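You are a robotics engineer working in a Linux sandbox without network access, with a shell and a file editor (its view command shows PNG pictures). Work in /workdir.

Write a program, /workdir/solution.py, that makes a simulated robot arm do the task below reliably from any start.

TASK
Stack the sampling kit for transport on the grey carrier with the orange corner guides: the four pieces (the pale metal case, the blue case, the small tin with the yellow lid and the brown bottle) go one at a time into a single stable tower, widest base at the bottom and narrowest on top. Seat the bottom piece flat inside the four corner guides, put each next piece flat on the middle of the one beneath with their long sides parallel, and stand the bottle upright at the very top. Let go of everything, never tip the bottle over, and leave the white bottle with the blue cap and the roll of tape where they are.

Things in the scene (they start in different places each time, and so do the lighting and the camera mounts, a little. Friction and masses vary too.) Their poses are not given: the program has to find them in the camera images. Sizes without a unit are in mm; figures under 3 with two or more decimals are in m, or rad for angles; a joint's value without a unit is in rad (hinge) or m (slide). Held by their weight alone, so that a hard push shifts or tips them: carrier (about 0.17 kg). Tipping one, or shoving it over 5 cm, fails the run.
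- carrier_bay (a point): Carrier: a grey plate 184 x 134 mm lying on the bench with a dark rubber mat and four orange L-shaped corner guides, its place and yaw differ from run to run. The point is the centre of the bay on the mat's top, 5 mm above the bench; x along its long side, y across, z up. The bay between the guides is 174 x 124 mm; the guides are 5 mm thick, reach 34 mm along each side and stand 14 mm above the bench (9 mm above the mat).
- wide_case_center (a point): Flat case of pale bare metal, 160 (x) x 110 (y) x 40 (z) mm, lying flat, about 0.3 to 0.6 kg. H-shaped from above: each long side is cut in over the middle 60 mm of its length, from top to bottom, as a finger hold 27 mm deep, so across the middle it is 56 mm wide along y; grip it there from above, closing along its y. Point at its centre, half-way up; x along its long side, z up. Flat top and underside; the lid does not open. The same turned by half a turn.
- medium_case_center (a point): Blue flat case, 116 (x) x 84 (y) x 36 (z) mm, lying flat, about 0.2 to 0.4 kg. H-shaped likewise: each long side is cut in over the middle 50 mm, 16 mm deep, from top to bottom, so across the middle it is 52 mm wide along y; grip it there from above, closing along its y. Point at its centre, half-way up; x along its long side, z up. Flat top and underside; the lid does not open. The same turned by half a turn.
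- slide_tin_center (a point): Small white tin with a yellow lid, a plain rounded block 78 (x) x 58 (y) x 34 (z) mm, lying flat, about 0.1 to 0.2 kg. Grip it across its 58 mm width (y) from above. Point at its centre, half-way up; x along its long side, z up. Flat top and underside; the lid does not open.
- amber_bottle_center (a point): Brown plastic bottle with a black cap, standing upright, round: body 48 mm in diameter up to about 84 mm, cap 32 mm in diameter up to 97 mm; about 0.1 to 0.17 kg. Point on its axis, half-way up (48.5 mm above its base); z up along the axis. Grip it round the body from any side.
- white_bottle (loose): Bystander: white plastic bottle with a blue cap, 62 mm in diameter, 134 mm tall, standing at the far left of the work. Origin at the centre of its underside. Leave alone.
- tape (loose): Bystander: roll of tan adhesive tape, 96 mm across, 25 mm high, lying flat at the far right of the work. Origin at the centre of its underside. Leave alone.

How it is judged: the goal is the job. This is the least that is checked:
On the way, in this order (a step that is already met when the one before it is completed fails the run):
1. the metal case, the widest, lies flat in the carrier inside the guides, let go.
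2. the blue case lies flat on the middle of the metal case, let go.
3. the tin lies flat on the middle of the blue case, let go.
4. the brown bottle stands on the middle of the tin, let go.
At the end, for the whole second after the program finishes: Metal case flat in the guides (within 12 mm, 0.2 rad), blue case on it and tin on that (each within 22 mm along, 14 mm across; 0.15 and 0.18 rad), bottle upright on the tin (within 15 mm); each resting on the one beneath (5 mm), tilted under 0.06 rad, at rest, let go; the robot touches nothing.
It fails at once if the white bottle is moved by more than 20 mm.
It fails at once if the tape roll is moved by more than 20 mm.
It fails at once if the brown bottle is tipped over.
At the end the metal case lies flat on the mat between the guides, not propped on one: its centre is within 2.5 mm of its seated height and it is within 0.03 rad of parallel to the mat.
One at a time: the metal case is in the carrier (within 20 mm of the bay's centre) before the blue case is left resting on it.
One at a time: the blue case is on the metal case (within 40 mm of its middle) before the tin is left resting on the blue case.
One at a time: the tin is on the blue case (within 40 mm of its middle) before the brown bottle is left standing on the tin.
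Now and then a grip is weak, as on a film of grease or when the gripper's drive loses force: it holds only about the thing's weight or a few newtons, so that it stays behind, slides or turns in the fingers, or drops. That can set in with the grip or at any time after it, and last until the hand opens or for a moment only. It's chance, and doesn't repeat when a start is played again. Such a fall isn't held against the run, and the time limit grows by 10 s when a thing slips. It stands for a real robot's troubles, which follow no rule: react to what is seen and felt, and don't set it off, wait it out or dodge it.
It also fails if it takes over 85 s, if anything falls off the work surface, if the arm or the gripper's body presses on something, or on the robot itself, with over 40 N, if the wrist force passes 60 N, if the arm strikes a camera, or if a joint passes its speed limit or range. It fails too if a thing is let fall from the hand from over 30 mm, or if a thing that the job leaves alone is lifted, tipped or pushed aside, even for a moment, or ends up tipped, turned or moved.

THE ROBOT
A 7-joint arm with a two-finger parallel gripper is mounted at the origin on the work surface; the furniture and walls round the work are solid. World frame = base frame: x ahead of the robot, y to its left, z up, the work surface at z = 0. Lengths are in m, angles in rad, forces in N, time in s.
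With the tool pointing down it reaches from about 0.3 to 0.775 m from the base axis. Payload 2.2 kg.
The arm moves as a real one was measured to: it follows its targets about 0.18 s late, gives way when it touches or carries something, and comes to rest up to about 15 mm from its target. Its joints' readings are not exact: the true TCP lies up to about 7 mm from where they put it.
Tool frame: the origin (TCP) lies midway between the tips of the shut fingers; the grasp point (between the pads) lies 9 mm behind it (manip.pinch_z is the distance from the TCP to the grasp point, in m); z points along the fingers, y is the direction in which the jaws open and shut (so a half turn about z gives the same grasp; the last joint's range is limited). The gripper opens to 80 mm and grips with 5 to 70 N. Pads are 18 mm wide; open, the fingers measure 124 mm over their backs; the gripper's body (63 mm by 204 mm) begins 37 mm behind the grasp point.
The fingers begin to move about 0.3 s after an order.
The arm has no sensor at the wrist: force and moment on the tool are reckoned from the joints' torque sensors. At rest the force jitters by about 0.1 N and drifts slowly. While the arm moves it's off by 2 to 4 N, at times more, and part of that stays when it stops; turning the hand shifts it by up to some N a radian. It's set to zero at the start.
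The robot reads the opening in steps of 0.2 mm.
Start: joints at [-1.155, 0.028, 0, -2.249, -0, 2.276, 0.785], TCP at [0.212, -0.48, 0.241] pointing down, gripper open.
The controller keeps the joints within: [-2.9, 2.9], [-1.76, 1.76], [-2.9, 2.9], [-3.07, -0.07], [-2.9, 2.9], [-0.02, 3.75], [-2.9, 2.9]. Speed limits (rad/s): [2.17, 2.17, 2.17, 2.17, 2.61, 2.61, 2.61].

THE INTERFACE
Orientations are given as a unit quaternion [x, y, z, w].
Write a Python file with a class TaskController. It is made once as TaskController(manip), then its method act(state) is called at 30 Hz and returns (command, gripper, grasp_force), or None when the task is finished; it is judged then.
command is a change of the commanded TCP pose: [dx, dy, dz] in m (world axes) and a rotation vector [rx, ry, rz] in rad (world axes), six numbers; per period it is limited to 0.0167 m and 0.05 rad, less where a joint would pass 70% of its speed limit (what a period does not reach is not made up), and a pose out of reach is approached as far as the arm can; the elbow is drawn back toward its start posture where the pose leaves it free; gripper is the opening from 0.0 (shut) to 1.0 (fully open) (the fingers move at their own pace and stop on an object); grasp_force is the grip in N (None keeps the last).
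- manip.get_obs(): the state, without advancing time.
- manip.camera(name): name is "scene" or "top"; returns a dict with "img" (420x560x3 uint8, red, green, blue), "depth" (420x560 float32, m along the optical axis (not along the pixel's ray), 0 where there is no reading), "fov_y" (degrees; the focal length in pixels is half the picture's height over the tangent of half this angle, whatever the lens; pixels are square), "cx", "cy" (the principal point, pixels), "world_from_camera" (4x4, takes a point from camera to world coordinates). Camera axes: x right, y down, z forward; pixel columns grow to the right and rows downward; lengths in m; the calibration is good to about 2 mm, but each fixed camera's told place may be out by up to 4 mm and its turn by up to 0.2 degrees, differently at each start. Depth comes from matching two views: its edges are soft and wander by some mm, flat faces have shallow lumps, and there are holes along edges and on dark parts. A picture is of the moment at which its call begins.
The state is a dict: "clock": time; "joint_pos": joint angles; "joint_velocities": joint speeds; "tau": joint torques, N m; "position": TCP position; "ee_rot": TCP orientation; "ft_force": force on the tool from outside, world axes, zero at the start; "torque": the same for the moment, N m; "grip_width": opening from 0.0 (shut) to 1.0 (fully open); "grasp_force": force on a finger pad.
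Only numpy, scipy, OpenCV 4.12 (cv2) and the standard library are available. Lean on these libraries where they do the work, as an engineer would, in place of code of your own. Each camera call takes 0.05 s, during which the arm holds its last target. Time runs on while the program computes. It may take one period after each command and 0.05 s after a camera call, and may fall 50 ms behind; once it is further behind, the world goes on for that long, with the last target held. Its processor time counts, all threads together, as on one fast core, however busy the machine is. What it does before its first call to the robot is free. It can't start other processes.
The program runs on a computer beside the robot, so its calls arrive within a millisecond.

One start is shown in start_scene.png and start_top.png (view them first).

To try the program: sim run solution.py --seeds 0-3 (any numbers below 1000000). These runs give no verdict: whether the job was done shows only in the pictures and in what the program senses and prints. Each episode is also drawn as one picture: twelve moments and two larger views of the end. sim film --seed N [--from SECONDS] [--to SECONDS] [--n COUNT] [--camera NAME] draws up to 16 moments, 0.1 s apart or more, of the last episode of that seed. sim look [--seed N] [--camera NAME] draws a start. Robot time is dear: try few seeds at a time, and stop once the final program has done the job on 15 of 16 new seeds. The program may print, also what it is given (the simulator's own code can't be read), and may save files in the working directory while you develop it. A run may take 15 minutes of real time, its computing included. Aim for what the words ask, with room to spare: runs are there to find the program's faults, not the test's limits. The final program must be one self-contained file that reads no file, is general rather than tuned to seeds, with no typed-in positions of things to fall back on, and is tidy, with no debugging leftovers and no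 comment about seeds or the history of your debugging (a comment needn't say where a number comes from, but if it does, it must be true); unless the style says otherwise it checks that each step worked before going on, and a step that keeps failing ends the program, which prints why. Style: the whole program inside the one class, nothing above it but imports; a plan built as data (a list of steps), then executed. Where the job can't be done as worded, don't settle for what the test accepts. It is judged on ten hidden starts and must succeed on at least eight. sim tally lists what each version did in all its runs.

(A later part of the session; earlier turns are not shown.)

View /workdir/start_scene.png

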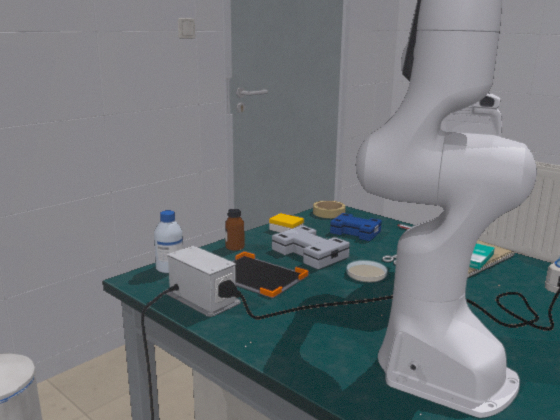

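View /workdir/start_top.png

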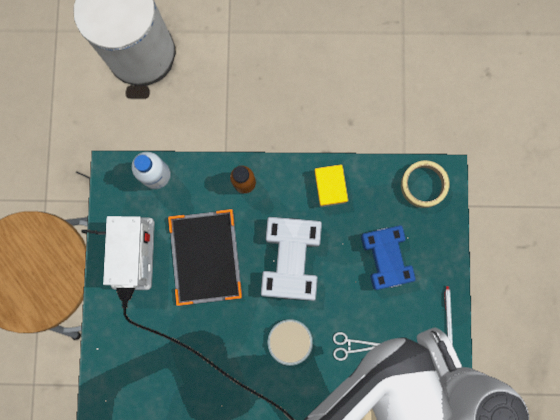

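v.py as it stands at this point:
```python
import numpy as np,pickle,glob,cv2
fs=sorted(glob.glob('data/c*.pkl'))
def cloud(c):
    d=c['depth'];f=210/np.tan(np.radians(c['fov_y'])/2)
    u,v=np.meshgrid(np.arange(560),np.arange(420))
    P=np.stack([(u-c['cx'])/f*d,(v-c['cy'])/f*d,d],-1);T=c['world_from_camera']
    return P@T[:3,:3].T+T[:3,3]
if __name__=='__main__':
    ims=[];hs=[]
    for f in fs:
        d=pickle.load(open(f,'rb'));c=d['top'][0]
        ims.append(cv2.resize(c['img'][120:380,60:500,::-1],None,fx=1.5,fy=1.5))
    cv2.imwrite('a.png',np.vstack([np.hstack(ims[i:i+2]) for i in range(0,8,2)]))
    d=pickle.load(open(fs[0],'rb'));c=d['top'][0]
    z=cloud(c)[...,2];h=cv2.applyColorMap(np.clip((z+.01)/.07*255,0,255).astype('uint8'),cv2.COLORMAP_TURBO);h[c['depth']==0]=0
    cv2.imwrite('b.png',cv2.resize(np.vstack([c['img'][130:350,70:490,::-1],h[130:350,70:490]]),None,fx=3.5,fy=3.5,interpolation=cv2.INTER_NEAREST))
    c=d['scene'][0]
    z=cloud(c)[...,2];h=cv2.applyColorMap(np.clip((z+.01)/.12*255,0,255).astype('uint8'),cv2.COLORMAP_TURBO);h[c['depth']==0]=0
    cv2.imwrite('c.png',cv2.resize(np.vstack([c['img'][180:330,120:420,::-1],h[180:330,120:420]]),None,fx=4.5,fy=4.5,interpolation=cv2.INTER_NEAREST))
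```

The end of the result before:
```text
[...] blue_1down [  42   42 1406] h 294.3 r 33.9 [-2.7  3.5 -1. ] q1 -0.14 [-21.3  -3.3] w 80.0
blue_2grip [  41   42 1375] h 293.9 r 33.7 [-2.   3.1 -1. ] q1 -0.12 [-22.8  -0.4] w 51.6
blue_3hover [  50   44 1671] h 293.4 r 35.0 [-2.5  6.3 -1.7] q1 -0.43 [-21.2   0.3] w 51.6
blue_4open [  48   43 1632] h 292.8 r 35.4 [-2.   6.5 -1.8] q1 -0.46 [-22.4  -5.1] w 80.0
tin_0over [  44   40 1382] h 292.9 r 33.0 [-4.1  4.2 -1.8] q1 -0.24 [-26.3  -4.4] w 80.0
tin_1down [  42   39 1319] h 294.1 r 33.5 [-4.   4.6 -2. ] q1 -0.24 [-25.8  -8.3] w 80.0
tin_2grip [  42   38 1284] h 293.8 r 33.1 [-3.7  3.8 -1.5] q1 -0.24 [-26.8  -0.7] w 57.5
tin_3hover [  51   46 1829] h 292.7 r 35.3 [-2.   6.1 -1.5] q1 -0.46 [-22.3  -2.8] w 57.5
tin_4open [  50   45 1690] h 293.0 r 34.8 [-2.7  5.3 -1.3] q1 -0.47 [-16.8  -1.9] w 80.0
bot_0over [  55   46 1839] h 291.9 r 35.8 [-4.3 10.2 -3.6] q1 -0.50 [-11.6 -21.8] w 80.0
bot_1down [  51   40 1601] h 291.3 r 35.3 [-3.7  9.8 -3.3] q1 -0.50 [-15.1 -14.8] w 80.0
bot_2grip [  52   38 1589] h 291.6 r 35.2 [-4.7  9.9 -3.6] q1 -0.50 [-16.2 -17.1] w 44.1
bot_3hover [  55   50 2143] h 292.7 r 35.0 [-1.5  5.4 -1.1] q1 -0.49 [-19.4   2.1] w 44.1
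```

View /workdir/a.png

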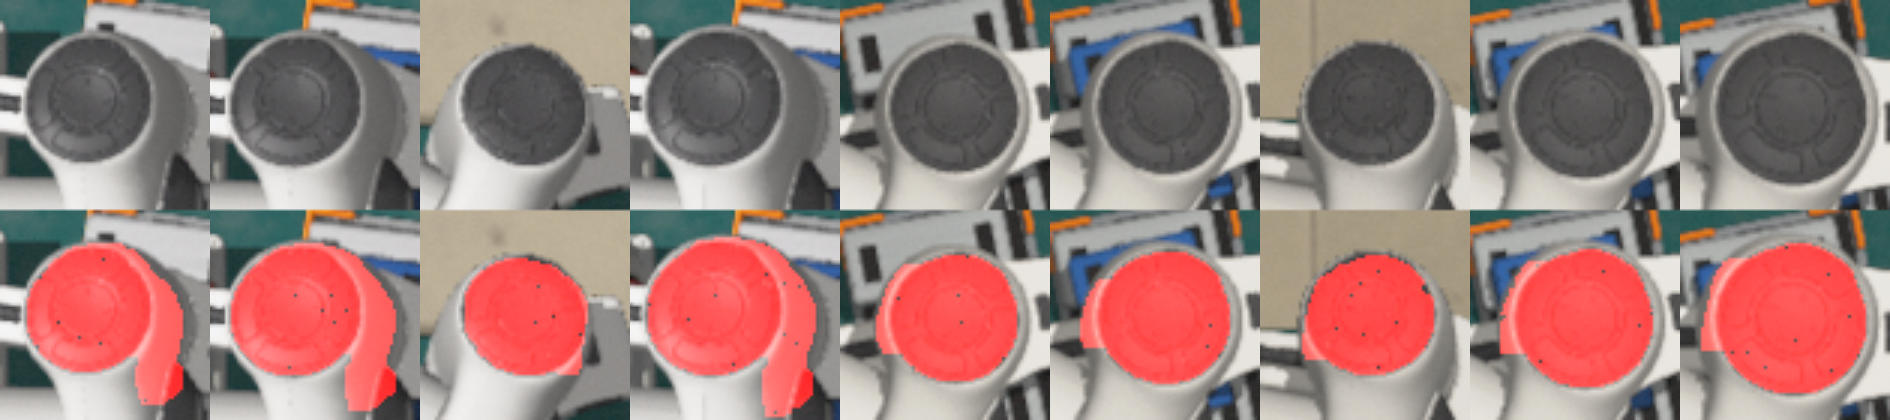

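```bash
cd /workdir; cat > id.py <<'E'
from v import *
from scipy.optimize import nnls
np.set_printoptions(precision=2,suppress=True,linewidth=200)
for f in sorted(glob.glob('exp/r_*')):
    log,sh=pickle.load(open(f,'rb'))
    t=np.array([l['clock'] for l in log]);c=np.array([l['cmd'] for l in log]);p=np.array([l['position'] for l in log])
    for a in range(3):
        D=np.arange(0,16)/30;A=np.stack([np.interp(t-d,t,c[:,a]) for d in D],1)
        v=np.gradient(p[:,a],t);s=np.tanh(v/.02)
        w,r=nnls(np.c_[A,-s*.01,np.ones(len(t))*.01,-np.ones(len(t))*.01],p[:,a]);print(a,w,(w[:16]@D).round(3),r/np.sqrt(len(t))*1e3)
    for l in log:
        if l['tag']=='blue down' and int(l['clock']*30)%4==0: print(l['position']*1e3,l['ft_force'])
E
python3 id.py
```

```text
0 [0.   0.   0.   0.   0.   0.46 0.   0.   0.   0.28 0.25 0.   0.   0.   0.   0.   0.16 0.44 0.  ] 0.244 5.763927048823509
1 [0.   0.   0.   0.   0.   0.   0.49 0.5  0.   0.   0.   0.   0.   0.   0.   0.   0.11 0.   0.03] 0.215 2.5498626526543733
2 [0.04 0.   0.   0.   0.   0.   0.   0.65 0.31 0.   0.   0.   0.   0.   0.   0.   0.31 0.   0.04] 0.234 4.959301757757681
[ 434.99 -404.67   55.83] [-0.11  2.32  1.14]
[ 434.91 -404.3    55.18] [1.47 0.79 2.09]
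[ 432.99 -402.31   48.23] [0.83 2.13 2.42]
[ 430.53 -400.38   34.47] [-0.26  1.39 -0.13]
[ 428.41 -398.78   22.62] [-0.38  0.98 -1.29]
[ 427.86 -398.3    18.98] [ 0.06  1.88 -0.46]
[ 428.67 -399.53   19.66] [ 1.03  1.33 -0.09]
[ 429.57 -401.19   20.3 ] [ 1.34  1.94 -1.68]
[ 430.26 -402.54   19.48] [-2.09  1.94  0.75]
[ 430.75 -403.5    17.41] [ 0.82  0.56 -0.34]
[ 431.14 -404.18   15.23] [ 0.12  0.81 -0.51]
0 [0.   0.   0.   0.   0.   0.28 0.25 0.   0.05 0.21 0.12 0.   0.05 0.04 0.   0.   0.12 0.18 0.  ] 0.249 5.0642584180274755
1 [0.   0.   0.   0.   0.   0.   0.38 0.61 0.   0.   0.   0.   0.   0.   0.   0.   0.   0.   0.15] 0.218 3.5592979004685144
2 [0.06 0.   0.   0.   0.   0.   0.   0.6  0.34 0.   0.   0.   0.   0.   0.   0.   0.32 0.   0.01] 0.231 5.3701885017761315
[435.51 -26.46  55.59] [ 2.14  6.83 -0.13]
[435.3  -26.55  55.46] [2.73 7.02 0.43]
[433.52 -27.01  52.87] [2.3  7.69 0.82]
[431.56 -26.68  42.9 ] [3.36 8.75 0.87]
[427.9  -25.98  29.29] [ 3.34  6.93 -0.39]
[425.19 -25.66  21.37] [-0.45  2.69  7.93]
[425.47 -26.66  20.97] [2.52 6.03 0.6 ]
[425.79 -26.48  20.97] [2.4  4.82 2.05]
[426.4  -26.8   20.72] [0.91 4.65 3.04]
[427.51 -27.53  19.98] [0.78 4.12 3.39]
[428.87 -28.41  19.05] [2.15 4.   4.05]
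```

```bash
cd /workdir; cat > solution.py <<'E'
from collections import deque
from itertools import product
from types import SimpleNamespace

import cv2
import numpy as np
from scipy.optimize import least_squares
from scipy.spatial.transform import Rotation


class TaskController:
    """Stacks the sampling kit on its carrier: look, pick, align by camera, set down, check.

    A pose is (position, Rotation), in the world as the top camera sees it. The origin of
    a thing is the centre of its underside. Actions are generators that yield once a period.
    """

    # Tolerances are (along, across, turn). A piece outside "aim" is placed again;
    # one that already carries another is let be as long as it stays inside "limit".
    PLAN = [
        dict(piece="metal case", on="carrier", aim=(.009, .009, .10), limit=(.012, .012, .20)),
        dict(piece="blue case", on="metal case", aim=(.012, .009, .08), limit=(.022, .014, .15)),
        dict(piece="tin", on="blue case", aim=(.012, .009, .10), limit=(.022, .014, .18)),
        dict(piece="bottle", on="tin", aim=(.008, .008, np.pi), limit=(.015, .015, np.pi)),
    ]

    # size: length, width, height. waist: width between the pads. grip_z: height of the grasp.
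    # hsv: colour range. tint: RGB weights by which the thing outshines its surroundings.
    THINGS = {
        "carrier": dict(size=(.184, .134, .005), tint=(.7, 0, -.7),
                        hsv=((5, 130, 110), (20, 255, 255))),
        "metal case": dict(size=(.160, .110, .040), notch=.060, waist=.056, grip_z=.026, force=60,
                           tint=(.7, 0, .3), hsv=((0, 0, 70), (180, 60, 255))),
        "blue case": dict(size=(.116, .084, .036), notch=.050, waist=.052, grip_z=.023, force=50,
                          tint=(-.7, -.3, 1), hsv=((100, 110, 45), (122, 255, 255))),
        "tin": dict(size=(.078, .058, .034), waist=.058, grip_z=.021, force=40,
                    tint=(.5, .3, -.8), hsv=((19, 165, 90), (38, 255, 255))),
        "bottle": dict(size=(.048, .048, .097), waist=.048, grip_z=.070, force=35,
                       tint=(1, -1, 0), hsv=((3, 90, 30), (20, 255, 170))),
    }

    TRIES = 4                       # per step of the plan
    PERIOD = 1 / 30
    LAG = (.17, .22, .27)           # the arm follows the mean of its targets of this long ago
    GAIN_P, GAIN_I = .7, 4.5
    OPENING = .080
    BODY = (.032, .103, .037)       # gripper body: half length, half width, height over the grasp
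    FINGERS = (.012, .062)          # open fingers: half length, half width
    DISC_RADIUS, DISC_HEIGHT, DISC_TILT = .0335, .292, .27  # the dark disc on top of the wrist
    HOVER = .022                    # gap under a piece while it is being aligned
    DOWN = Rotation.from_rotvec([np.pi, 0, 0])
    UP = np.array([0., 0., 1.])

    class Setback(Exception):
        """An attempt went wrong: clear the hand, look again and retry."""

    class Failure(Exception):
        """The job cannot be finished."""

    def __init__(self, manip):
        self.models = {name: self.build_model(name) for name in [*self.THINGS, "disc"]}
        self.manip = manip
        self.state = manip.get_obs()
        self.cameras = {"top": self.level(0, 0, 0), "scene": self.level(0, 0, 0)}  # corrections
        self.hand_error = np.zeros(3)   # where the hand is seen minus where its joints put it
        self.poses = {}
        self.obstacles = np.zeros((0, 3))
        self.held = None
        self.in_hand = None

        self.target = self.hand_reading()
        self.lookout = (self.target[0], Rotation.identity())
        self.sent = self.as_vector(self.target)
        self.history = deque([np.r_[self.state["clock"], self.sent]], maxlen=20)
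        self.integral, self.trim = np.zeros(6), np.zeros(6)
        self.servoed = np.ones(6, bool)
        self.gripper, self.grip_force = 1., 50.
        self.program = self.run_plan()

    def act(self, state):
        self.state = state
        try:
            next(self.program)
        except StopIteration:
            return None
        except self.Failure as why:
            self.report(f"giving up: {why}")
            return None
        return self.servo(), self.gripper, self.grip_force

    def report(self, text):
        print(f"[{self.state['clock']:5.1f} s] {text}")

    # ------------------------------------------------------------------ plan

    def run_plan(self):
        self.calibrate_cameras()
        tries = [0] * len(self.PLAN)
        while (index := self.next_step()) is not None:
            step = self.PLAN[index]
            if tries[index] == self.TRIES:
                raise self.Failure(f"the {step['piece']} is not in place after {self.TRIES} tries")
            tries[index] += 1
            try:
                yield from self.pick(step["piece"])
                yield from self.place(step["piece"], step["on"])
            except self.Setback as why:
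                self.report(f"{step['piece']}: {why}")
            yield from self.withdraw()
            self.survey()
        self.report("the tower is complete")

    def next_step(self):
        """Index of the first step of the plan that the last survey shows as not done."""
        for index, step in enumerate(self.PLAN):
            covered = self.is_covered(step["piece"])
            if self.is_placed(step, step["limit" if covered else "aim"]):
                continue
            if covered:
                raise self.Failure(f"the {step['piece']} is out of place under another piece")
            return index
        return None

    def is_placed(self, step, tolerance):
        shift, turn = self.relative(self.seat(step["on"]), self.poses[step["piece"]])
        return (abs(shift[0]) < tolerance[0] and abs(shift[1]) < tolerance[1]
                and abs(self.yaw(turn)) < tolerance[2]
                and abs(shift[2]) < .006 and self.tilt(turn) < .06)

    def is_covered(self, name):
        size = np.array(self.THINGS[name]["size"])
        shifts = [self.relative(self.poses[name], self.poses[step["piece"]])[0]
                  for step in self.PLAN]
        return any(np.all(abs(s[:2]) < size[:2] / 2) and s[2] > size[2] - .01 for s in shifts)

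    def seat(self, name):
        """The level pose in the middle of the top of a thing."""
        position, rotation = self.poses[name]
        top = position + rotation.apply(self.UP * self.THINGS[name]["size"][2])
        return self.level(*top, self.yaw(rotation))

    # ------------------------------------------------------------------ skills

    def pick(self, name):
        thing = self.THINGS[name]
        grasp = self.plan_grasp(name)
        depth = thing["size"][2] - thing["grip_z"] + self.manip.pinch_z
        above = self.compose(grasp, self.level(0, 0, depth + .018))
        height = self.travel_height(above, [(*self.FINGERS, 0), self.body_box()], self.obstacles)
        approach = self.at_height(above, max(height, above[0][2] + .02))
        yield from self.move(self.at_height(approach, max(height, self.hand()[0][2] - .1)), .36)
        yield from self.move(approach, .25)
        yield from self.wait(.2)
        self.locate_hand()
        yield from self.move(above)
        yield from self.settle(.002)
        yield from self.move(grasp, .06, guard=14)
        yield from self.settle(.002, guard=14)

        self.servoed[:] = False
        yield from self.close_gripper(thing)
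        self.servoed[:] = True
        self.held = name
        shift, turn = self.relative(self.hand(), self.poses[name])
        yaw = 0 if name == "bottle" else self.yaw(turn)
        # Closing centres the piece between the pads and squares it to them.
        self.in_hand = (shift * [1, 0, 1], Rotation.identity() if abs(yaw) < .3 else turn)

    def close_gripper(self, thing):
        self.gripper, self.grip_force = 0., thing["force"]
        widths = []
        while len(widths) < 45:
            yield
            widths.append(self.width())
            if len(widths) > 14 and widths[-1] < self.OPENING - .004 and np.ptp(widths[-4:]) < 5e-4:
                break
        if abs(self.width() - thing["waist"]) > .008:
            raise self.Setback(f"the fingers closed to {self.width() * 1e3:.0f} mm")

    def place(self, name, support):
        length, width, _ = self.THINGS[name]["size"]
        seat = self.seat(support)
        hover = self.compose(seat, self.level(0, 0, self.HOVER))
        own = self.to_local(self.poses[name], self.obstacles)
        others = self.obstacles[np.any(abs(own[:, :2]) > np.array([length, width]) / 2 + .012, 1)]
        goal = self.hand_for(hover)
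        boxes = [(length / 2, width / 2, self.in_hand[0][2]), self.body_box()]
        height = max(self.travel_height(goal, boxes, others), goal[0][2],
                     self.hand()[0][2] + self.HOVER)

        yield from self.move(self.at_height(self.hand(), height), .13)
        yield from self.settle(.006)
        sag = -self.in_hand[0][2]
        self.locate_held()
        sag += self.in_hand[0][2]
        if sag < -.005:
            height -= sag
            yield from self.move(self.at_height(self.hand(), height))
        yield from self.move(self.at_height(self.hand_for(hover), height), .22)

        for _ in range(self.TRIES):
            yield from self.align(hover)
            gap = yield from self.touch_down(seat)
            if gap < .005:
                break
            self.locate_held()
            position = self.compose(self.hand(), self.in_hand)[0]
            if position[2] - seat[0][2] < .004:
                break
            self.report(f"{name}: stopped {gap * 1e3:.0f} mm short, aligning it again")
        self.poses[name] = self.compose(self.hand(), self.in_hand)
        yield from self.open_gripper()

    def align(self, hover):
        """Bring the held piece, as the cameras see it, to a pose."""
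        for _ in range(3):
            yield from self.move(self.hand_for(hover), guard=20)
            yield from self.settle(.002)
            self.locate_held(locate_hand=True)
            shift, turn = self.relative(self.hand(), self.hand_for(hover))
            if np.linalg.norm(shift[:2]) < .003 and turn.magnitude() < .03:
                break
        self.target = self.reading_for(self.hand_for(hover))

    def touch_down(self, seat):
        """Lower the held piece until it is felt to land; returns its height over the seat."""
        floor = self.hand_for(seat)[0][2]
        self.servoed[2] = False
        forces, heights = [], []
        while True:
            forces.append(self.state["ft_force"][2])
            heights.append(self.hand()[0][2])
            load = np.mean(forces[-3:]) - np.median(forces[:8])
            stalled = len(heights) > 8 and heights[-4] - heights[-1] < .0008
            if (stalled and load > 4.5) or load > 16 or heights[-1] < floor - .007:
                break
            if len(heights) * self.PERIOD > 3:
                break
            self.target = (self.target[0] - self.UP * .03 * self.PERIOD, self.target[1])
            yield from self.wait(self.PERIOD)
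        self.target = self.at_height(self.target, self.hand_reading()[0][2] - .003)
        self.servoed[:] = False
        return heights[-1] - floor

    def open_gripper(self):
        self.held, self.gripper = None, 1.
        self.servoed[:] = False
        for _ in range(45):
            if self.width() > self.OPENING - .005:
                break
            yield

    def withdraw(self):
        """Let go, rise clear of everything and leave the cameras' view."""
        if self.width() > .02:
            yield from self.open_gripper()
        self.held = None
        position, rotation = self.hand()
        tops = [pose[0][2] + self.THINGS[name]["size"][2] for name, pose in self.poses.items()]
        clear = max(max(tops) + .035, position[2] + .05)
        yield from self.move((position + rotation.apply(self.UP * .05), rotation), .12)
        self.gripper = 1.
        if clear > position[2] + .055:
            yield from self.move(self.at_height(self.hand_target(), clear), .25)
        yield from self.move(self.at_height(self.lookout, max(clear, self.lookout[0][2])), .36)
        yield from self.wait(.1)

    # ------------------------------------------------------------------ grasp and path planning

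    def plan_grasp(self, name):
        """Hand pose for gripping a piece, shifted a little if the body would graze something."""
        thing = self.THINGS[name]
        position, rotation = self.poses[name]
        if self.tilt(rotation) > .7:
            raise self.Failure(f"the {name} lies on its side")
        if self.tilt(rotation) < .05:
            rotation = self.level(0, 0, 0, self.yaw(rotation))[1]
        turns = (0, .4, -.4, .8, -.8, 1.3, -1.3) if name == "bottle" else (0,)
        spare = min(.006, (self.OPENING - thing["waist"]) / 2 - .006)
        tip_z = thing["grip_z"] - self.manip.pinch_z
        grasps = [self.compose((position, rotation), self.level(0, side * spare, tip_z, turn))
                  for turn, side in product(turns, (0, .5, -.5, 1, -1))]
        return max(grasps, key=lambda grasp: min(self.body_clearance(grasp), .012))

    def body_box(self):
        return (*self.BODY[:2], self.BODY[2] + self.manip.pinch_z)

    def body_clearance(self, hand):
        *half, base = self.body_box()
        points = self.to_local(hand, self.obstacles)
        gaps = (abs(points[points[:, 2] > base - .003, :2]) - half).max(1)
        return np.sort(np.r_[gaps, np.ones(4)])[3]

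    def travel_height(self, goal, boxes, obstacles):
        """Lowest hand height at which boxes (half length, half width, base) clear the way."""
        start, end = self.as_vector(self.hand()), self.as_vector(goal)
        height = 0.
        for x, y, _, _, _, yaw in np.linspace(start, end, 20):
            points = self.to_local(self.level(x, y, 0, yaw), obstacles)
            for *half, base in boxes:
                below = np.all(abs(points[:, :2]) < np.add(half, .018), 1)
                height = max(height, points[below, 2].max(initial=0) + self.HOVER - base)
        return height

    def hand_for(self, pose):
        """The hand pose that puts the held piece at a pose."""
        position, rotation = pose
        if self.held == "bottle":
            rotation = self.level(0, 0, 0, self.yaw(self.hand_target()[1] * self.in_hand[1]))[1]
        rotation = rotation * self.in_hand[1].inv()
        return position - rotation.apply(self.in_hand[0]), rotation

    # ------------------------------------------------------------------ motion

    def hand_reading(self):
        """TCP pose by the joints; the rotation is the identity with the fingers straight down."""
        return np.array(self.state["position"]), Rotation.from_quat(self.state["ee_rot"]) * self.DOWN

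    def hand(self):
        position, rotation = self.hand_reading()
        return position + self.hand_error, rotation

    def hand_target(self):
        return self.target[0] + self.hand_error, self.target[1]

    def reading_for(self, pose):
        return pose[0] - self.hand_error, pose[1]

    def width(self):
        return self.state["grip_width"] * self.OPENING

    def servo(self):
        """The next command: the target, trimmed by PI feedback against friction and sag."""
        now, target = self.state["clock"], self.as_vector(self.target)
        self.history.append(np.r_[now, target])
        times, *past = np.transpose(self.history)
        due = np.array([np.interp(now - np.array(self.LAG), times, axis).mean() for axis in past])
        error = due - self.as_vector(self.hand_reading())
        limit = np.repeat([.03, .08], 3)
        self.integral = np.clip(self.integral + self.GAIN_I * self.PERIOD * error, -limit, limit)
        self.integral = np.where(self.servoed, self.integral, self.trim)
        self.trim = self.integral + self.GAIN_P * error * self.servoed
        wanted = target + self.trim
        turn = Rotation.from_rotvec(wanted[3:]) * Rotation.from_rotvec(self.sent[3:]).inv()
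        command = np.r_[wanted[:3] - self.sent[:3], turn.as_rotvec()]
        share = 1 / max(1, np.linalg.norm(command[:3]) / .0166, np.linalg.norm(command[3:]) / .049)
        self.sent += share * (wanted - self.sent)
        return share * command

    def wait(self, seconds):
        for _ in range(round(seconds / self.PERIOD)):
            yield
            if self.held and self.width() < .02:
                raise self.Setback("it slipped out of the fingers")

    def move(self, pose, speed=.12, guard=None):
        """Glide to a pose at a mean speed; with a guard, stop at that much upward push."""
        self.servoed[:] = True
        start, end = self.as_vector(self.target), self.as_vector(self.reading_for(pose))
        distance, angle = np.linalg.norm((end - start).reshape(2, 3), axis=1)
        seconds = max(distance / speed, angle / .8, np.sqrt(distance * 2.5), .2)
        base = self.state["ft_force"][2]
        for t in np.linspace(0, 1, int(seconds / self.PERIOD) + 2)[1:]:
            vector = start + (end - start) * t * t * (3 - 2 * t)
            self.target = (vector[:3], Rotation.from_rotvec(vector[3:]))
            yield from self.wait(self.PERIOD)
            self.check_push(base, guard)

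    def settle(self, tolerance, guard=None):
        base = self.state["ft_force"][2]
        for tick in range(40):
            yield from self.wait(self.PERIOD)
            self.check_push(base, guard)
            shift, turn = self.relative(self.target, self.hand_reading())
            if tick > 6 and np.linalg.norm(shift) < tolerance and turn.magnitude() < 7 * tolerance:
                return

    def check_push(self, base, guard):
        if guard and self.state["ft_force"][2] - base > guard:
            self.target = self.hand_reading()
            raise self.Setback("the hand met something on the way down")

    # ------------------------------------------------------------------ perception

    def look(self, name):
        shot = self.manip.camera(name)
        matrix = shot["world_from_camera"]
        told = (matrix[:3, 3], Rotation.from_matrix(matrix[:3, :3]))
        position, rotation = self.compose(self.cameras[name], told)
        depth = shot["depth"]
        return SimpleNamespace(
            image=shot["img"], depth=depth, position=position, axes=rotation.as_matrix(),
            nearest=cv2.erode(np.where(depth > 0, depth, np.float32(9)), np.ones((7, 7))),
            focal=depth.shape[0] / 2 / np.tan(np.radians(shot["fov_y"]) / 2),
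            centre=np.array([shot["cx"], shot["cy"]]))

    @staticmethod
    def cloud(view):
        depth = cv2.medianBlur(view.depth, 3)
        rows, columns = np.indices(depth.shape)
        rays = np.dstack([(columns - view.centre[0]) / view.focal,
                          (rows - view.centre[1]) / view.focal, np.ones(depth.shape)])
        return (rays * depth[..., None]).reshape(-1, 3).dot(view.axes.T).reshape(rays.shape) \
            + view.position

    def calibrate_cameras(self):
        """Put the top camera's bench at z = 0, then make the scene camera agree with it."""
        heights = self.cloud(self.look("top"))[..., 2]
        self.cameras["top"] = self.level(0, 0, -np.median(heights[abs(heights) < .012]))
        self.survey(("top",))
        centre = self.level(*self.poses["carrier"][0])
        group = self.merge([self.moved(self.models[name], self.relative(centre, pose))
                            for name, pose in self.poses.items()])
        views = [self.look("scene")]
        sideways = views[0].axes[:, :2] * .005
        fits = [self.fit(group, (centre[0] + sideways @ start, centre[1]), views, .008, .003)
                for start in ((0, 0), (1, 1), (1, -1), (-1, 1), (-1, -1))]
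        seen = max(fits, key=lambda fit: fit.support).pose
        self.cameras["scene"] = self.compose(centre, self.relative(seen, self.level(0, 0, 0)))

    def survey(self, cameras=("top", "scene")):
        """With the arm out of the way, find every thing and all that stands on the bench."""
        views = [self.look(name) for name in cameras]
        points = self.cloud(views[0])
        reach = np.hypot(points[..., 0], points[..., 1])
        bench = (reach > .28) & (reach < .8) & (points[..., 0] > .25) \
            & (points[..., 2] > -.01) & (points[..., 2] < .23)
        self.obstacles = points[bench & (points[..., 2] > .012)][::2]
        hsv = cv2.cvtColor(views[0].image, cv2.COLOR_RGB2HSV)
        for name, thing in self.THINGS.items():
            model = self.models[name]
            mask = bench & (cv2.inRange(hsv, *thing["hsv"]) > 0)
            tilt = 1e-4 if name == "carrier" else .05
            fits = []
            if name in self.poses:
                fits.append(self.fit(model, self.poses[name], views, .005, tilt))
            if not fits or fits[0].support < .6:
                fits += [self.fit(model, guess, views, .005, tilt)
                         for guess in self.detect(name, mask, points)]
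            best = max(fits, key=lambda fit: fit.support, default=None)
            if best and best.support > .35:
                self.poses[name] = self.tidy(name, best.pose)
            elif name not in self.poses or not self.is_covered(name):
                raise self.Failure(f"cannot find the {name}")

    def tidy(self, name, pose):
        """Of the poses that look alike, the one that needs the least turn of the wrist."""
        heading = pose[1].apply([1, 0, 0])
        yaw = np.arctan2(heading[1], heading[0])
        spin = -yaw if name == "bottle" else self.yaw(pose[1]) - yaw
        return self.compose(pose, self.level(0, 0, 0, spin))

    def detect(self, name, mask, points):
        """Rough poses of a thing from the patches of its colour in the top view."""
        length, width, height = self.THINGS[name]["size"]
        if name == "carrier":
            mask = mask & (points[..., 2] < .025)
        else:
            mask = mask & (points[..., 2] > .02)
        joined = cv2.dilate(mask.astype(np.uint8), np.ones((3, 3)))
        _, labels, stats, _ = cv2.connectedComponentsWithStats(joined)
        patches = [points[mask & (labels == label)] for label in np.argsort(-stats[:, 4])[:8]
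                   if label and stats[label, 4] > 60]
        if name == "carrier":
            patches = [np.vstack(patches[:4])] if len(patches) > 2 else []
        guesses = []
        for patch in patches:
            (x, y), sides, angle = cv2.minAreaRect(patch[:, :2].astype(np.float32))
            misfit = abs(max(sides) - length) + abs(min(sides) - width)
            yaw = np.radians(angle + 90 * (sides[0] < sides[1]))
            if name == "carrier":
                guess = self.level(x, y, 0, yaw)
            elif name == "bottle":
                near = points[np.hypot(points[..., 0] - x, points[..., 1] - y) < .025]
                top = np.percentile(near[:, 2], 90)
                guess = self.level(*np.median(near[near[:, 2] > top - .005, :2], 0), top - height)
            else:
                design = np.c_[patch[:, :2] - (x, y), np.ones(len(patch))]
                a, b, top = least_squares(lambda plane: design @ plane - patch[:, 2],
                                          [0, 0, np.median(patch[:, 2])], lambda _: design.copy(),
                                          loss="cauchy", f_scale=.003, max_nfev=10).x
                slope = Rotation.align_vectors([[-a, -b, 1]], [self.UP])[0]
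                guess = self.compose((np.array([x, y, top]), slope), self.level(0, 0, -height, yaw))
            if misfit < .06:
                guesses.append((misfit, guess))
        return [guess for _, guess in sorted(guesses, key=lambda entry: entry[0])[:2]]

    def locate_hand(self, view=None):
        """Measure the hand's error from the disc that sits on the tool axis on top of the wrist."""
        view = view or self.look("top")
        hand = self.hand_reading()
        wrist = Rotation.from_euler("ZY", [self.state["joint_pos"][6] - np.pi / 4, self.DISC_TILT])
        position, rotation = self.compose(hand, (self.UP * self.DISC_HEIGHT, wrist))
        fit = self.fit(self.models["disc"], (position + self.hand_error, rotation), [view],
                       .008, 1e-4, reach=8)
        error = fit.pose[0] - position
        if fit.support > .6 and np.linalg.norm(error) < .02:
            self.hand_error = error

    def locate_held(self, locate_hand=False):
        """Measure how the held piece sits in the hand; it may have slid down or swung."""
        views = [self.look("top"), self.look("scene")]
        if locate_hand:
            self.locate_hand(views[0])
        hand, model = self.hand(), self.models[self.held]
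        best = self.fit(model, self.compose(hand, self.in_hand), views, .003, .01)
        if best.seen > 15 and best.support < .5:
            grip_z = self.THINGS[self.held]["grip_z"]
            for slide, swing in product((0, .009, .018), (0, .2, -.2, .45, -.45)):
                pivot = (self.UP * self.manip.pinch_z, Rotation.from_rotvec([0, swing, 0]))
                guess = self.compose(pivot, self.level(0, 0, -grip_z - slide))
                fit = self.fit(model, self.compose(hand, guess), views, .006, .08)
                if fit.seen > 15 and fit.support > max(best.support + .05, .5):
                    best = fit
        if best.seen > 15 and best.support > .4:
            self.in_hand = self.relative(hand, best.pose)

    def fit(self, model, guess, views, spread, angle_spread, reach=5):
        """Refine a pose so that the model's edges meet the images' and its faces the depths."""
        pose = guess
        prior = 1 / np.r_[[spread] * 3, angle_spread, angle_spread, max(angle_spread, .03)]
        for pixels in (reach, (reach + 2) / 2, 2.5, 2):
            placed = self.moved(model, pose)
            edges = [self.match_edges(placed, view, pixels) for view in views]
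            faces = [self.match_faces(placed, view) for view in views]
            points, pulls, gaps = (np.concatenate(part) for part in
                                   zip(*[match[:3] for match in edges + faces]))
            design = np.c_[pulls, np.cross(points - pose[0], pulls)]
            drift = np.r_[guess[0] - pose[0], (guess[1] * pose[1].inv()).as_rotvec()]
            step = np.zeros(6)
            for _ in range(4):
                weights = 1 / np.sqrt(1 + (2 * (gaps - design @ step)) ** 2)
                step = np.linalg.lstsq(np.vstack([design * weights[:, None], np.diag(prior)]),
                                       np.r_[gaps * weights, drift * prior], rcond=None)[0]
            pose = (pose[0] + step[:3], Rotation.from_rotvec(step[3:]) * pose[1])
        seen = sum(match[3] for match in edges)
        support = sum(np.sum(abs(match[2]) < .6) for match in edges) / max(seen, 1)
        return SimpleNamespace(pose=pose, seen=seen, support=support)

    @staticmethod
    def project(points, view):
        """Pixels, depths and unit directions to the camera of points; and which are in sight."""
        local = (points - view.position) @ view.axes
        pixels = local[:, :2] / local[:, 2:] * view.focal + view.centre
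        index = np.clip(np.round(pixels[:, ::-1]).astype(int), 0, np.array(view.depth.shape) - 1)
        index = tuple(index.T)
        towards = (view.position - points) / np.linalg.norm(local, axis=1, keepdims=True)
        return pixels, local[:, 2], towards, index, view.nearest[index] > local[:, 2] - .035

    def match_edges(self, model, view, reach):
        """Search across each visible model edge for the place where the thing's tint falls off."""
        pixels, depth, towards, _, clear = self.project(model["edge"], view)
        use = clear & ((model["front"] * towards).sum(1) > model["facing"]) \
            & ((model["back"] * towards).sum(1) <= 0)
        if not use.any():
            return np.zeros((0, 3)), np.zeros((0, 3)), np.zeros(0), 0
        normal = np.cross(model["tangent"][use], towards[use])
        normal *= np.sign((normal * model["out"][use]).sum(1, keepdims=True))
        across = normal @ view.axes[:, :2]
        scale = np.linalg.norm(across, axis=1, keepdims=True) + 1e-9
        offsets = np.arange(-reach - 1, reach + 1.1, .25)
        grid = pixels[use, None] + offsets[:, None] * (across / scale)[:, None]
        colours = cv2.remap(view.image, grid.astype(np.float32), None, cv2.INTER_CUBIC)
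        tint = np.einsum("nkc,nc->nk", colours, model["tint"][use])
        drop, offsets = tint[:, :-8] - tint[:, 8:], offsets[4:-4]
        best = np.argmax(drop / (1 + .5 * (offsets / reach) ** 2), axis=1)
        found = (drop.max(1) > 10) & (best > 0) & (best < len(offsets) - 1)
        pulls = normal / scale * view.focal / depth[use, None]
        noise = 1.5
        return model["edge"][use][found], pulls[found] / noise, offsets[best[found]] / noise, use.sum()

    def match_faces(self, model, view):
        """Distances from the model's visible faces to the measured surface."""
        _, depth, towards, index, clear = self.project(model["face"], view)
        facing = (model["normal"] * towards).sum(1)
        gaps = (depth - view.depth[index]) * facing
        use = clear & (facing > .25) & (abs(depth - view.depth[index]) < .03)
        noise = .012
        return model["face"][use], model["normal"][use] / noise, gaps[use] / noise

    # ------------------------------------------------------------------ shape models

    def build_model(self, name):
        def circle(radius):
            angles = np.linspace(0, 2 * np.pi, 24, endpoint=False)
            return radius * np.c_[np.cos(angles), np.sin(angles)]

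        dark = (-.5, -.5, 0)
        if name == "disc":
            return self.prism(circle(self.DISC_RADIUS), 0, 0, dark)
        thing = self.THINGS[name]
        (x, y, _), height, tint = np.array(thing["size"]) / 2, thing["size"][2], thing["tint"]
        if name == "carrier":
            wall, leg = .005, .034
            guide = np.array([(x, y), (x - leg, y), (x - leg, y - wall), (x - wall, y - wall),
                              (x - wall, y - leg), (x, y - leg)])
            return self.merge([self.prism((guide * (a, b))[::a * b], .014, .014, tint)
                               for a, b in product((1, -1), repeat=2)])
        if name == "bottle":
            return self.merge([self.prism(circle(x), .004, .066, tint, rims=False),
                               self.prism(circle(.016), .084, height, dark)])
        if name == "tin":
            lid = .011
            return self.prism(np.array([(x, y), (-x, y), (-x, -y), (x, -y)]), height - lid, height, tint)
        n, w = thing["notch"] / 2, thing["waist"] / 2
        side = np.array([(x, y), (n, y), (n, w), (-n, w), (-n, y), (-x, y)])
        return self.prism(np.vstack([side, -side]), 0, height, tint)

    def prism(self, outline, bottom, top, tint, rims=True):
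        """Edge and face samples of an upright prism on an anticlockwise outline.

        An edge shows when its "front" normal faces the camera and its "back" normal does not.
        """
        corners = np.c_[outline, np.zeros(len(outline))]
        sides = np.roll(corners, -1, 0) - corners
        lengths = np.linalg.norm(sides, axis=1)
        tangents = sides / lengths[:, None]
        normals = np.cross(tangents, self.UP)
        up, edges, faces = self.UP, [], []
        for i, (corner, along, out) in enumerate(zip(corners, tangents, normals)):
            count = round(lengths[i] / .006)
            for t in (np.arange(count) + .5) / max(count, 1):
                point = corner + t * sides[i]
                if rims:
                    edges.append((point + top * up, along, out, up, 0 * up, 0))
                if rims and top > bottom:
                    edges.append((point + bottom * up, along, -up, out, -up, .25))
                faces += [(point + z * up, out) for z in np.arange(bottom + .01, top - .008, .016)]
            before = normals[i - 1]
            if before @ along < 0:
                for z in np.arange(bottom + .004, top - .002, .005):
                    edges += [(corner + z * up, up, out + before, a, b, 0)
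                              for a, b in ((out, before), (before, out))]
        contour = (outline * 1e3).astype(np.float32)
        faces += [(np.array([x / 1e3, y / 1e3, top]), up)
                  for x, y in product(np.arange(-80., 81, 8), repeat=2)
                  if rims and cv2.pointPolygonTest(contour, (x, y), True) > 7]
        model = dict(zip(("edge", "tangent", "out", "front", "back", "facing"),
                         map(np.array, zip(*edges))))
        model["face"], model["normal"] = np.reshape(faces, (-1, 2, 3)).transpose(1, 0, 2)
        model["tint"] = np.tile(tint, (len(edges), 1))
        return model

    @staticmethod
    def merge(models):
        return {key: np.concatenate([model[key] for model in models]) for key in models[0]}

    @staticmethod
    def moved(model, pose):
        matrix = pose[1].as_matrix().T
        turned = {key: model[key] @ matrix for key in ("tangent", "out", "front", "back", "normal")}
        shifted = {key: model[key] @ matrix + pose[0] for key in ("edge", "face")}
        return {**model, **turned, **shifted}

    # ------------------------------------------------------------------ pose algebra

    @staticmethod
    def level(x, y, z, yaw=0.):
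        return np.array([x, y, z], float), Rotation.from_rotvec([0, 0, yaw])

    @staticmethod
    def at_height(pose, z):
        return np.r_[pose[0][:2], z], pose[1]

    @staticmethod
    def compose(frame, pose):
        return frame[0] + frame[1].apply(pose[0]), frame[1] * pose[1]

    @staticmethod
    def to_local(frame, points):
        return (points - frame[0]) @ frame[1].as_matrix()

    def relative(self, frame, pose):
        return self.to_local(frame, pose[0]), frame[1].inv() * pose[1]

    @staticmethod
    def as_vector(pose):
        return np.r_[pose[0], pose[1].as_rotvec()]

    @staticmethod
    def yaw(rotation):
        """Heading of the long side, which is the same after half a turn."""
        x, y, _ = rotation.apply([1, 0, 0])
        return (np.arctan2(y, x) + np.pi / 2) % np.pi - np.pi / 2

    @staticmethod
    def tilt(rotation):
        return np.arccos(np.clip(rotation.as_matrix()[2, 2], -1, 1))
E
cat > off.py <<'E'
import pickle,glob,time,numpy as np,cv2,sys
from solution import TaskController as T, Rotation
np.set_printoptions(precision=1,suppress=True,linewidth=200)
class M:
    pinch_z=.0088
    def __init__(s,d): s.d=d
    def get_obs(s): return s.d['obs']
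    def camera(s,n):
        c=s.d[n]; return c[np.random.randint(4)] if isinstance(c,list) else c
def fmt(p): return '%s %s'%(p[0]*1e3,p[1].as_rotvec()*1e3)
class D(T):
    verbose=True
    def fit(s,model,*a,**k):
        f=T.fit(s,model,*a,**k);n=[k for k,v in s.models.items() if v is model]
        if s.verbose: print('    fit',n,fmt(f.pose),f.seen,'%.2f'%f.support)
        return f
def draw(c,view,items,ctr,sc=5,w=60):
    u,v=c.project(ctr[None],view)[0][0].astype(int);u-=w;v=max(0,min(v-w,420-2*w))
    im=cv2.resize(view.image[v:v+2*w,u:u+2*w,::-1],None,fx=sc,fy=sc,interpolation=cv2.INTER_CUBIC)
    for n,p in items:
        m=c.moved(c.models[n],p);px,_,tw,_,cl=c.project(m['edge'],view)
        use=cl&((m['front']*tw).sum(1)>m['facing'])&((m['back']*tw).sum(1)<=0)
        for q in px[use]: cv2.circle(im,tuple(((q-(u,v)+.5)*sc-.5).round().astype(int).tolist()),1,(0,0,255),-1)
    return im
if __name__=='__main__':
    for f in sorted(glob.glob('data/c*')):
        c=D(M(pickle.load(open(f,'rb'))));t=time.process_time();print(f);c.calibrate_cameras();print('cpu',time.process_time()-t)
        old=dict(c.poses);c.verbose=False;t=time.process_time();c.survey();print('cpu',time.process_time()-t)
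        for n in old: print('   both-top',n,fmt(c.relative(old[n],c.poses[n])))
E
python3 off.py
```

```text
data/c0_873.pkl
    fit ['carrier'] [ 427.2 -221.7   -0.6] [ -0.    0.  179.4] 96 1.00
    fit ['metal case'] [ 430.8 -413.6   -2.1] [   3.8  -45.9 3087.2] 130 0.87
    fit ['metal case'] [444.7 122.   46.8] [ 54.4  12.1 -13.2] 132 0.23
    fit ['blue case'] [430.8 -26.   -0.7] [ 22.8 -15.7  19.7] 104 0.84
    fit ['tin'] [ 594.6 -135.4    1.5] [ -43.8   16.2 2991.9] 48 1.00
    fit ['bottle'] [ 585.4 -324.4    0.9] [ 1.1 -8.9 -0.4] 38 1.00
    fit [] [ 433.5 -228.4   -6.1] [-0.9  4.   4.6] 488 0.81
    fit [] [ 433.5 -228.5   -6.1] [-0.8  4.   4.7] 488 0.80
    fit [] [ 433.5 -228.4   -6.1] [-0.9  4.1  4.5] 487 0.80
    fit [] [ 433.5 -228.4   -6.1] [-0.8  4.1  4.3] 487 0.80
    fit [] [ 433.6 -228.4   -6.1] [-0.9  4.   4.3] 487 0.81
cpu 1.024423377
cpu 0.3739138839999998
   both-top carrier [ 0.   0.  -0.4] [-0.  -0.  -0.9]
   both-top metal case [ 0.  -0.8  0.6] [-17.3  -4.    0.1]
   both-top blue case [ 0.2 -0.3  0.5] [-10.8   9.1  10.1]
   both-top tin [-0.4  0.4 -1.3] [ 2.7 18.6  2.6]
   both-top bottle [ 0.6 -0.9 -0.6] [-6.6 -2.9 -0. ]
data/c1_874.pkl
    fit ['carrier'] [432.2 -43.4  -1.4] [   0.     0.  2977.3] 96 1.00
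    fit ['metal case'] [ 437.3 -218.3   -1.3] [   0.6  -23.9 2875.1] 117 0.89
    fit ['metal case'] [449.7 116.5  46.3] [  1.8  16.8 -17.3] 132 0.27
    fit ['blue case'] [ 431.7 -404.9   -0.5] [  15.2   32.6 2869.6] 104 0.77
    fit ['tin'] [ 594.3 -318.6    0.4] [  1.4  43.3 179. ] 48 1.00
    fit ['bottle'] [ 595.7 -134.6    2.9] [ 11.5 -12.1   1.1] 34 0.88
    fit [] [429.4 -42.2  -8.1] [0.6 2.7 4.3] 488 0.65
    fit [] [429.4 -42.2  -8.2] [0.6 2.7 4.1] 488 0.65
    fit [] [429.3 -42.2  -8.1] [0.3 2.7 4.2] 491 0.66
    fit [] [429.5 -42.2  -8.2] [0.4 2.7 3.7] 488 0.65
    fit [] [429.6 -42.2  -8.2] [0.3 2.6 3.6] 491 0.66
cpu 0.7837772120000004
cpu 0.302482618
   both-top carrier [-0.  -0.   0.3] [-0. -0. -1.]
   both-top metal case [-0.  -0.9  0.3] [-17.6  -4.9  -3.9]
   both-top blue case [ 0.4 -0.5 -0.9] [-11.  -15.   -1.9]
   both-top tin [ 1.  -0.3 -0.7] [ -6.6 -32.5   2.4]
   both-top bottle [ 1.1  1.1 -2.9] [ 7.9 -3.8  0.1]
data/c2_872.pkl
    fit ['carrier'] [ 435.2 -399.9   -2.5] [   0.    -0.  2945.6] 96 1.00
    fit ['metal case'] [ 440.1 -216.9    0. ] [-21.2  -2.4 134.6] 118 0.91
    fit ['metal case'] [430.5 115.5  45.8] [18.3 -9.9 -2.9] 132 0.28
    fit ['blue case'] [438.1 -44.1  -0.5] [ -21.6  -22.7 2737. ] 104 0.84
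    fit ['tin'] [ 591.8 -323.4    0.8] [ 13.5   2.4 142.4] 48 1.00
    fit ['bottle'] [ 587.3 -123.5   -1.4] [10.5 -8.4 -0. ] 37 1.00
    fit [] [ 429.6 -404.3   -8. ] [1.5 2.9 0.4] 481 0.70
    fit [] [ 429.3 -404.2   -8. ] [ 1.7  2.8 -0.5] 480 0.69
    fit [] [ 429.4 -404.3   -7.9] [ 1.4  2.9 -0.2] 480 0.70
    fit [] [ 429.6 -404.3   -8. ] [1.6 2.7 0.2] 480 0.69
    fit [] [ 429.8 -404.3   -7.9] [1.6 2.9 1.1] 481 0.71
cpu 0.8849005910000001
cpu 0.4233071119999998
   both-top carrier [-0.1  0.1  1.2] [ 0.  -0.  -0.6]
   both-top metal case [-0.5  0.5 -0.4] [18.2  3.6 -0. ]
   both-top blue case [-0.2  0.   0.2] [-8.3  4.6  6.4]
   both-top tin [ 0.1 -0.5 -0.9] [-12.4  -8.1  -0.9]
   both-top bottle [ 0.7 -0.6  1.5] [-11.   -2.4   0. ]
data/c3_877.pkl
    fit ['carrier'] [ 426.3 -229.9    0.6] [ 0.  -0.  34.3] 96 1.00
    fit ['metal case'] [ 436.5 -419.8   -0.1] [  -1.7  -53.7 2946.1] 131 0.87
    fit ['metal case'] [446.8 110.6  46.1] [-48.7  15.6 -20.4] 132 0.31
    fit ['blue case'] [427.1 -49.8  -0.5] [   41.3   -48.8 -3126.7] 104 0.88
    fit ['tin'] [ 591.7 -126.4    0.1] [  78.1  -57.3 3059.2] 48 0.98
    fit ['bottle'] [ 593.7 -307.4    0.2] [ -7.  -15.7   0.3] 40 1.00
    fit [] [ 428.4 -226.     1.7] [-1.   1.1  0.6] 482 0.75
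    fit [] [ 428.3 -226.1    1.6] [-1.1  1.   1.7] 483 0.74
    fit [] [ 428.3 -226.1    1.7] [-1.2  0.9  1.4] 483 0.75
    fit [] [ 428.4 -225.9    1.6] [-1.   1.1  0.8] 482 0.76
    fit [] [ 428.5 -225.9    1.7] [-1.1  1.   0.6] 483 0.75
cpu 0.8926064780000003
cpu 0.42377412500000045
   both-top carrier [ 0.   0.  -0.5] [-0.  -0.   0.1]
   both-top metal case [ 0.4 -1.2  0.5] [-28.4  -7.4   3.7]
   both-top blue case [-0.6  1.   0.3] [24.8 18.2 -1.8]
   both-top tin [ 1.3 -0.8  0.4] [-29.  -43.8  -2.9]
   both-top bottle [ 0.2 -0.9 -0.7] [-14.1  -3.3  -0. ]
data/c4_907.pkl
    fit ['carrier'] [435.5 -38.9   0.1] [  -0.    -0.  2970.1] 96 1.00
    fit ['metal case'] [ 430.5 -226.5   -1.1] [ -21.    17.6 2941.9] 128 0.85
    fit ['metal case'] [444.9 117.6  45.3] [   5.9  -36.5 3112.8] 132 0.33
    fit ['blue case'] [ 434.2 -405.8   -2.1] [ -29.2  -81.4 3126.6] 104 0.83
    fit ['tin'] [ 595.2 -328.2   -3.2] [ 57.6 -43.4 196. ] 48 0.98
    fit ['bottle'] [ 593.1 -115.5    0.8] [ 11.6 -10.4  -0.2] 39 0.95
    fit [] [440.5 -40.5  -0.8] [-3.6  0.4 10.5] 489 0.70
    fit [] [440.5 -40.6  -0.9] [-3.7  0.3 10.1] 487 0.70
    fit [] [440.5 -40.5  -0.9] [-4.   0.3 10.1] 488 0.69
    fit [] [440.7 -40.6  -0.9] [-3.8  0.4  9.6] 487 0.70
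    fit [] [440.6 -40.5  -0.8] [-3.6  0.3 10.1] 489 0.69
cpu 0.8377567030000002
cpu 0.3857340760000003
   both-top carrier [ 0.   0.2 -1. ] [ 0.   0.  -0.3]
   both-top metal case [-0.5  0.2 -0. ] [11.1 16.1 -0.6]
   both-top blue case [-0.9 -1.4  0.1] [-33.8  20.4   5. ]
   both-top tin [-1.3 -0.9  1.5] [-32.3  34.5  -6.8]
   both-top bottle [ 0.3  0.  -0.7] [-4.7  6.7 -0.1]
data/c5_910.pkl
    fit ['carrier'] [ 424.6 -399.3   -0.5] [   0.     0.  3053.4] 96 1.00
    fit ['metal case'] [437.  -34.7  -1. ] [ -18.5   34.3 2864. ] 130 0.89
    fit ['metal case'] [448.9 106.7  46.8] [ -55.   -13.9 3125. ] 132 0.36
    fit ['blue case'] [ 426.5 -227.6   -1.5] [ -30.6   20.8 2928.8] 104 0.86
    fit ['tin'] [ 588.  -306.9   -0.9] [  19.2   38.8 3102.9] 48 0.98
    fit ['bottle'] [ 597.4 -119.9    0.5] [ 6.2 -4.2  0.8] 40 0.88
    fit [] [ 431.7 -398.5   -0.2] [-1.   1.8  1.6] 468 0.77
    fit [] [ 431.6 -398.4   -0.2] [-0.9  1.7  1.4] 468 0.77
    fit [] [ 431.7 -398.4   -0.2] [-1.1  1.9  1.6] 468 0.77
    fit [] [ 432.  -398.5   -0.3] [-0.8  1.8  1.9] 468 0.77
    fit [] [ 431.9 -398.5   -0.2] [-1.1  1.8  1.9] 468 0.76
cpu 0.7401300840000005
cpu 0.29451208300000076
   both-top carrier [ 0.  -0.1 -0.4] [-0.  -0.  -0.1]
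   both-top metal case [-0.5  0.9 -0. ] [24.2 13.9  3.2]
   both-top blue case [-0.7  0.   1. ] [ 7.3 11.9 -0.1]
   both-top tin [0.4 0.3 0.1] [  7.9 -12.6  -3.2]
   both-top bottle [ 0.9  0.4 -0.8] [ 2.3 -3.8  0. ]
data/c6_913.pkl
    fit ['carrier'] [ 436.5 -419.     0.8] [  -0.     0.  3092.2] 96 1.00
    fit ['metal case'] [434.1 -45.1  -0.3] [ -10.1   21.4 3037.3] 130 0.85
    fit ['metal case'] [447.4 114.9  45.3] [  28.6   15.2 3112.8] 132 0.24
    fit ['blue case'] [ 441.  -225.3   -0.9] [-48.4   6.6 268. ] 104 0.82
    fit ['tin'] [ 596.5 -123.3   -0.8] [  81.5  -22.1 3034. ] 48 1.00
    fit ['bottle'] [ 596.6 -318.5    3.2] [-8.6 -9.8 -0.4] 41 0.93
    fit [] [ 438.3 -414.4    2.5] [2.5 0.4 2.3] 492 0.72
    fit [] [ 438.2 -414.3    2.4] [2.6 0.6 2.4] 489 0.74
    fit [] [ 438.2 -414.4    2.6] [2.2 0.4 2.1] 492 0.71
    fit [] [ 438.4 -414.3    2.4] [2.7 0.5 2.1] 490 0.73
    fit [] [ 438.3 -414.4    2.5] [2.4 0.4 2.3] 492 0.72
cpu 0.8876517479999997
cpu 0.43981301100000003
   both-top carrier [ 0.  -0.1 -0.5] [-0.  -0.   0.2]
   both-top metal case [-0.3  0.2 -0.3] [2.2 9.5 2.4]
   both-top blue case [0.5 0.4 0.8] [ 21.5 -12.9   9.6]
   both-top tin [ 1.1 -0.5  0.6] [-11.4 -42.2  -6.9]
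   both-top bottle [ 0.7 -0.4 -1.7] [-4.8 -1.2 -0. ]
data/c7_916.pkl
    fit ['carrier'] [ 439.1 -410.1    0.9] [  -0.     0.  3033.2] 96 1.00
    fit ['metal case'] [ 431.4 -216.8    0. ] [ 12.   -0.3 195.6] 117 0.89
    fit ['metal case'] [442.9 117.2  47.9] [35.5 13.5 63.5] 132 0.15
    fit ['blue case'] [435.9 -32.2   0.1] [  -6.8   27.5 2961.3] 104 0.83
    fit ['tin'] [ 593.7 -130.7    1.6] [ 27.7 -24.7 198.6] 48 1.00
    fit ['bottle'] [ 596.2 -307.6    2. ] [-14.5 -13.    0.5] 37 0.92
    fit [] [ 434.3 -409.6   -3.5] [1.  2.5 1. ] 477 0.70
    fit [] [ 434.3 -409.7   -3.6] [1.2 2.4 1.4] 479 0.70
    fit [] [ 434.4 -409.8   -3.5] [1.  2.4 1.7] 479 0.70
    fit [] [ 434.5 -409.6   -3.5] [1.1 2.4 1.6] 478 0.70
    fit [] [ 434.3 -409.5   -3.4] [1.  2.7 1.3] 480 0.69
cpu 0.6475836099999999
cpu 0.3095233109999995
   both-top carrier [-0.  -0.1 -0.8] [-0.  -0.  -0.2]
   both-top metal case [-0.  -0.7  0.4] [-15.   -2.1  -0. ]
   both-top blue case [0.2 0.7 0.2] [17.6  0.3  5.7]
   both-top tin [-0.5 -0.8 -0.9] [-25.1  16.7  -0.8]
   both-top bottle [ 0.   0.  -0.3] [-1.8 -3.7 -0.1]
```

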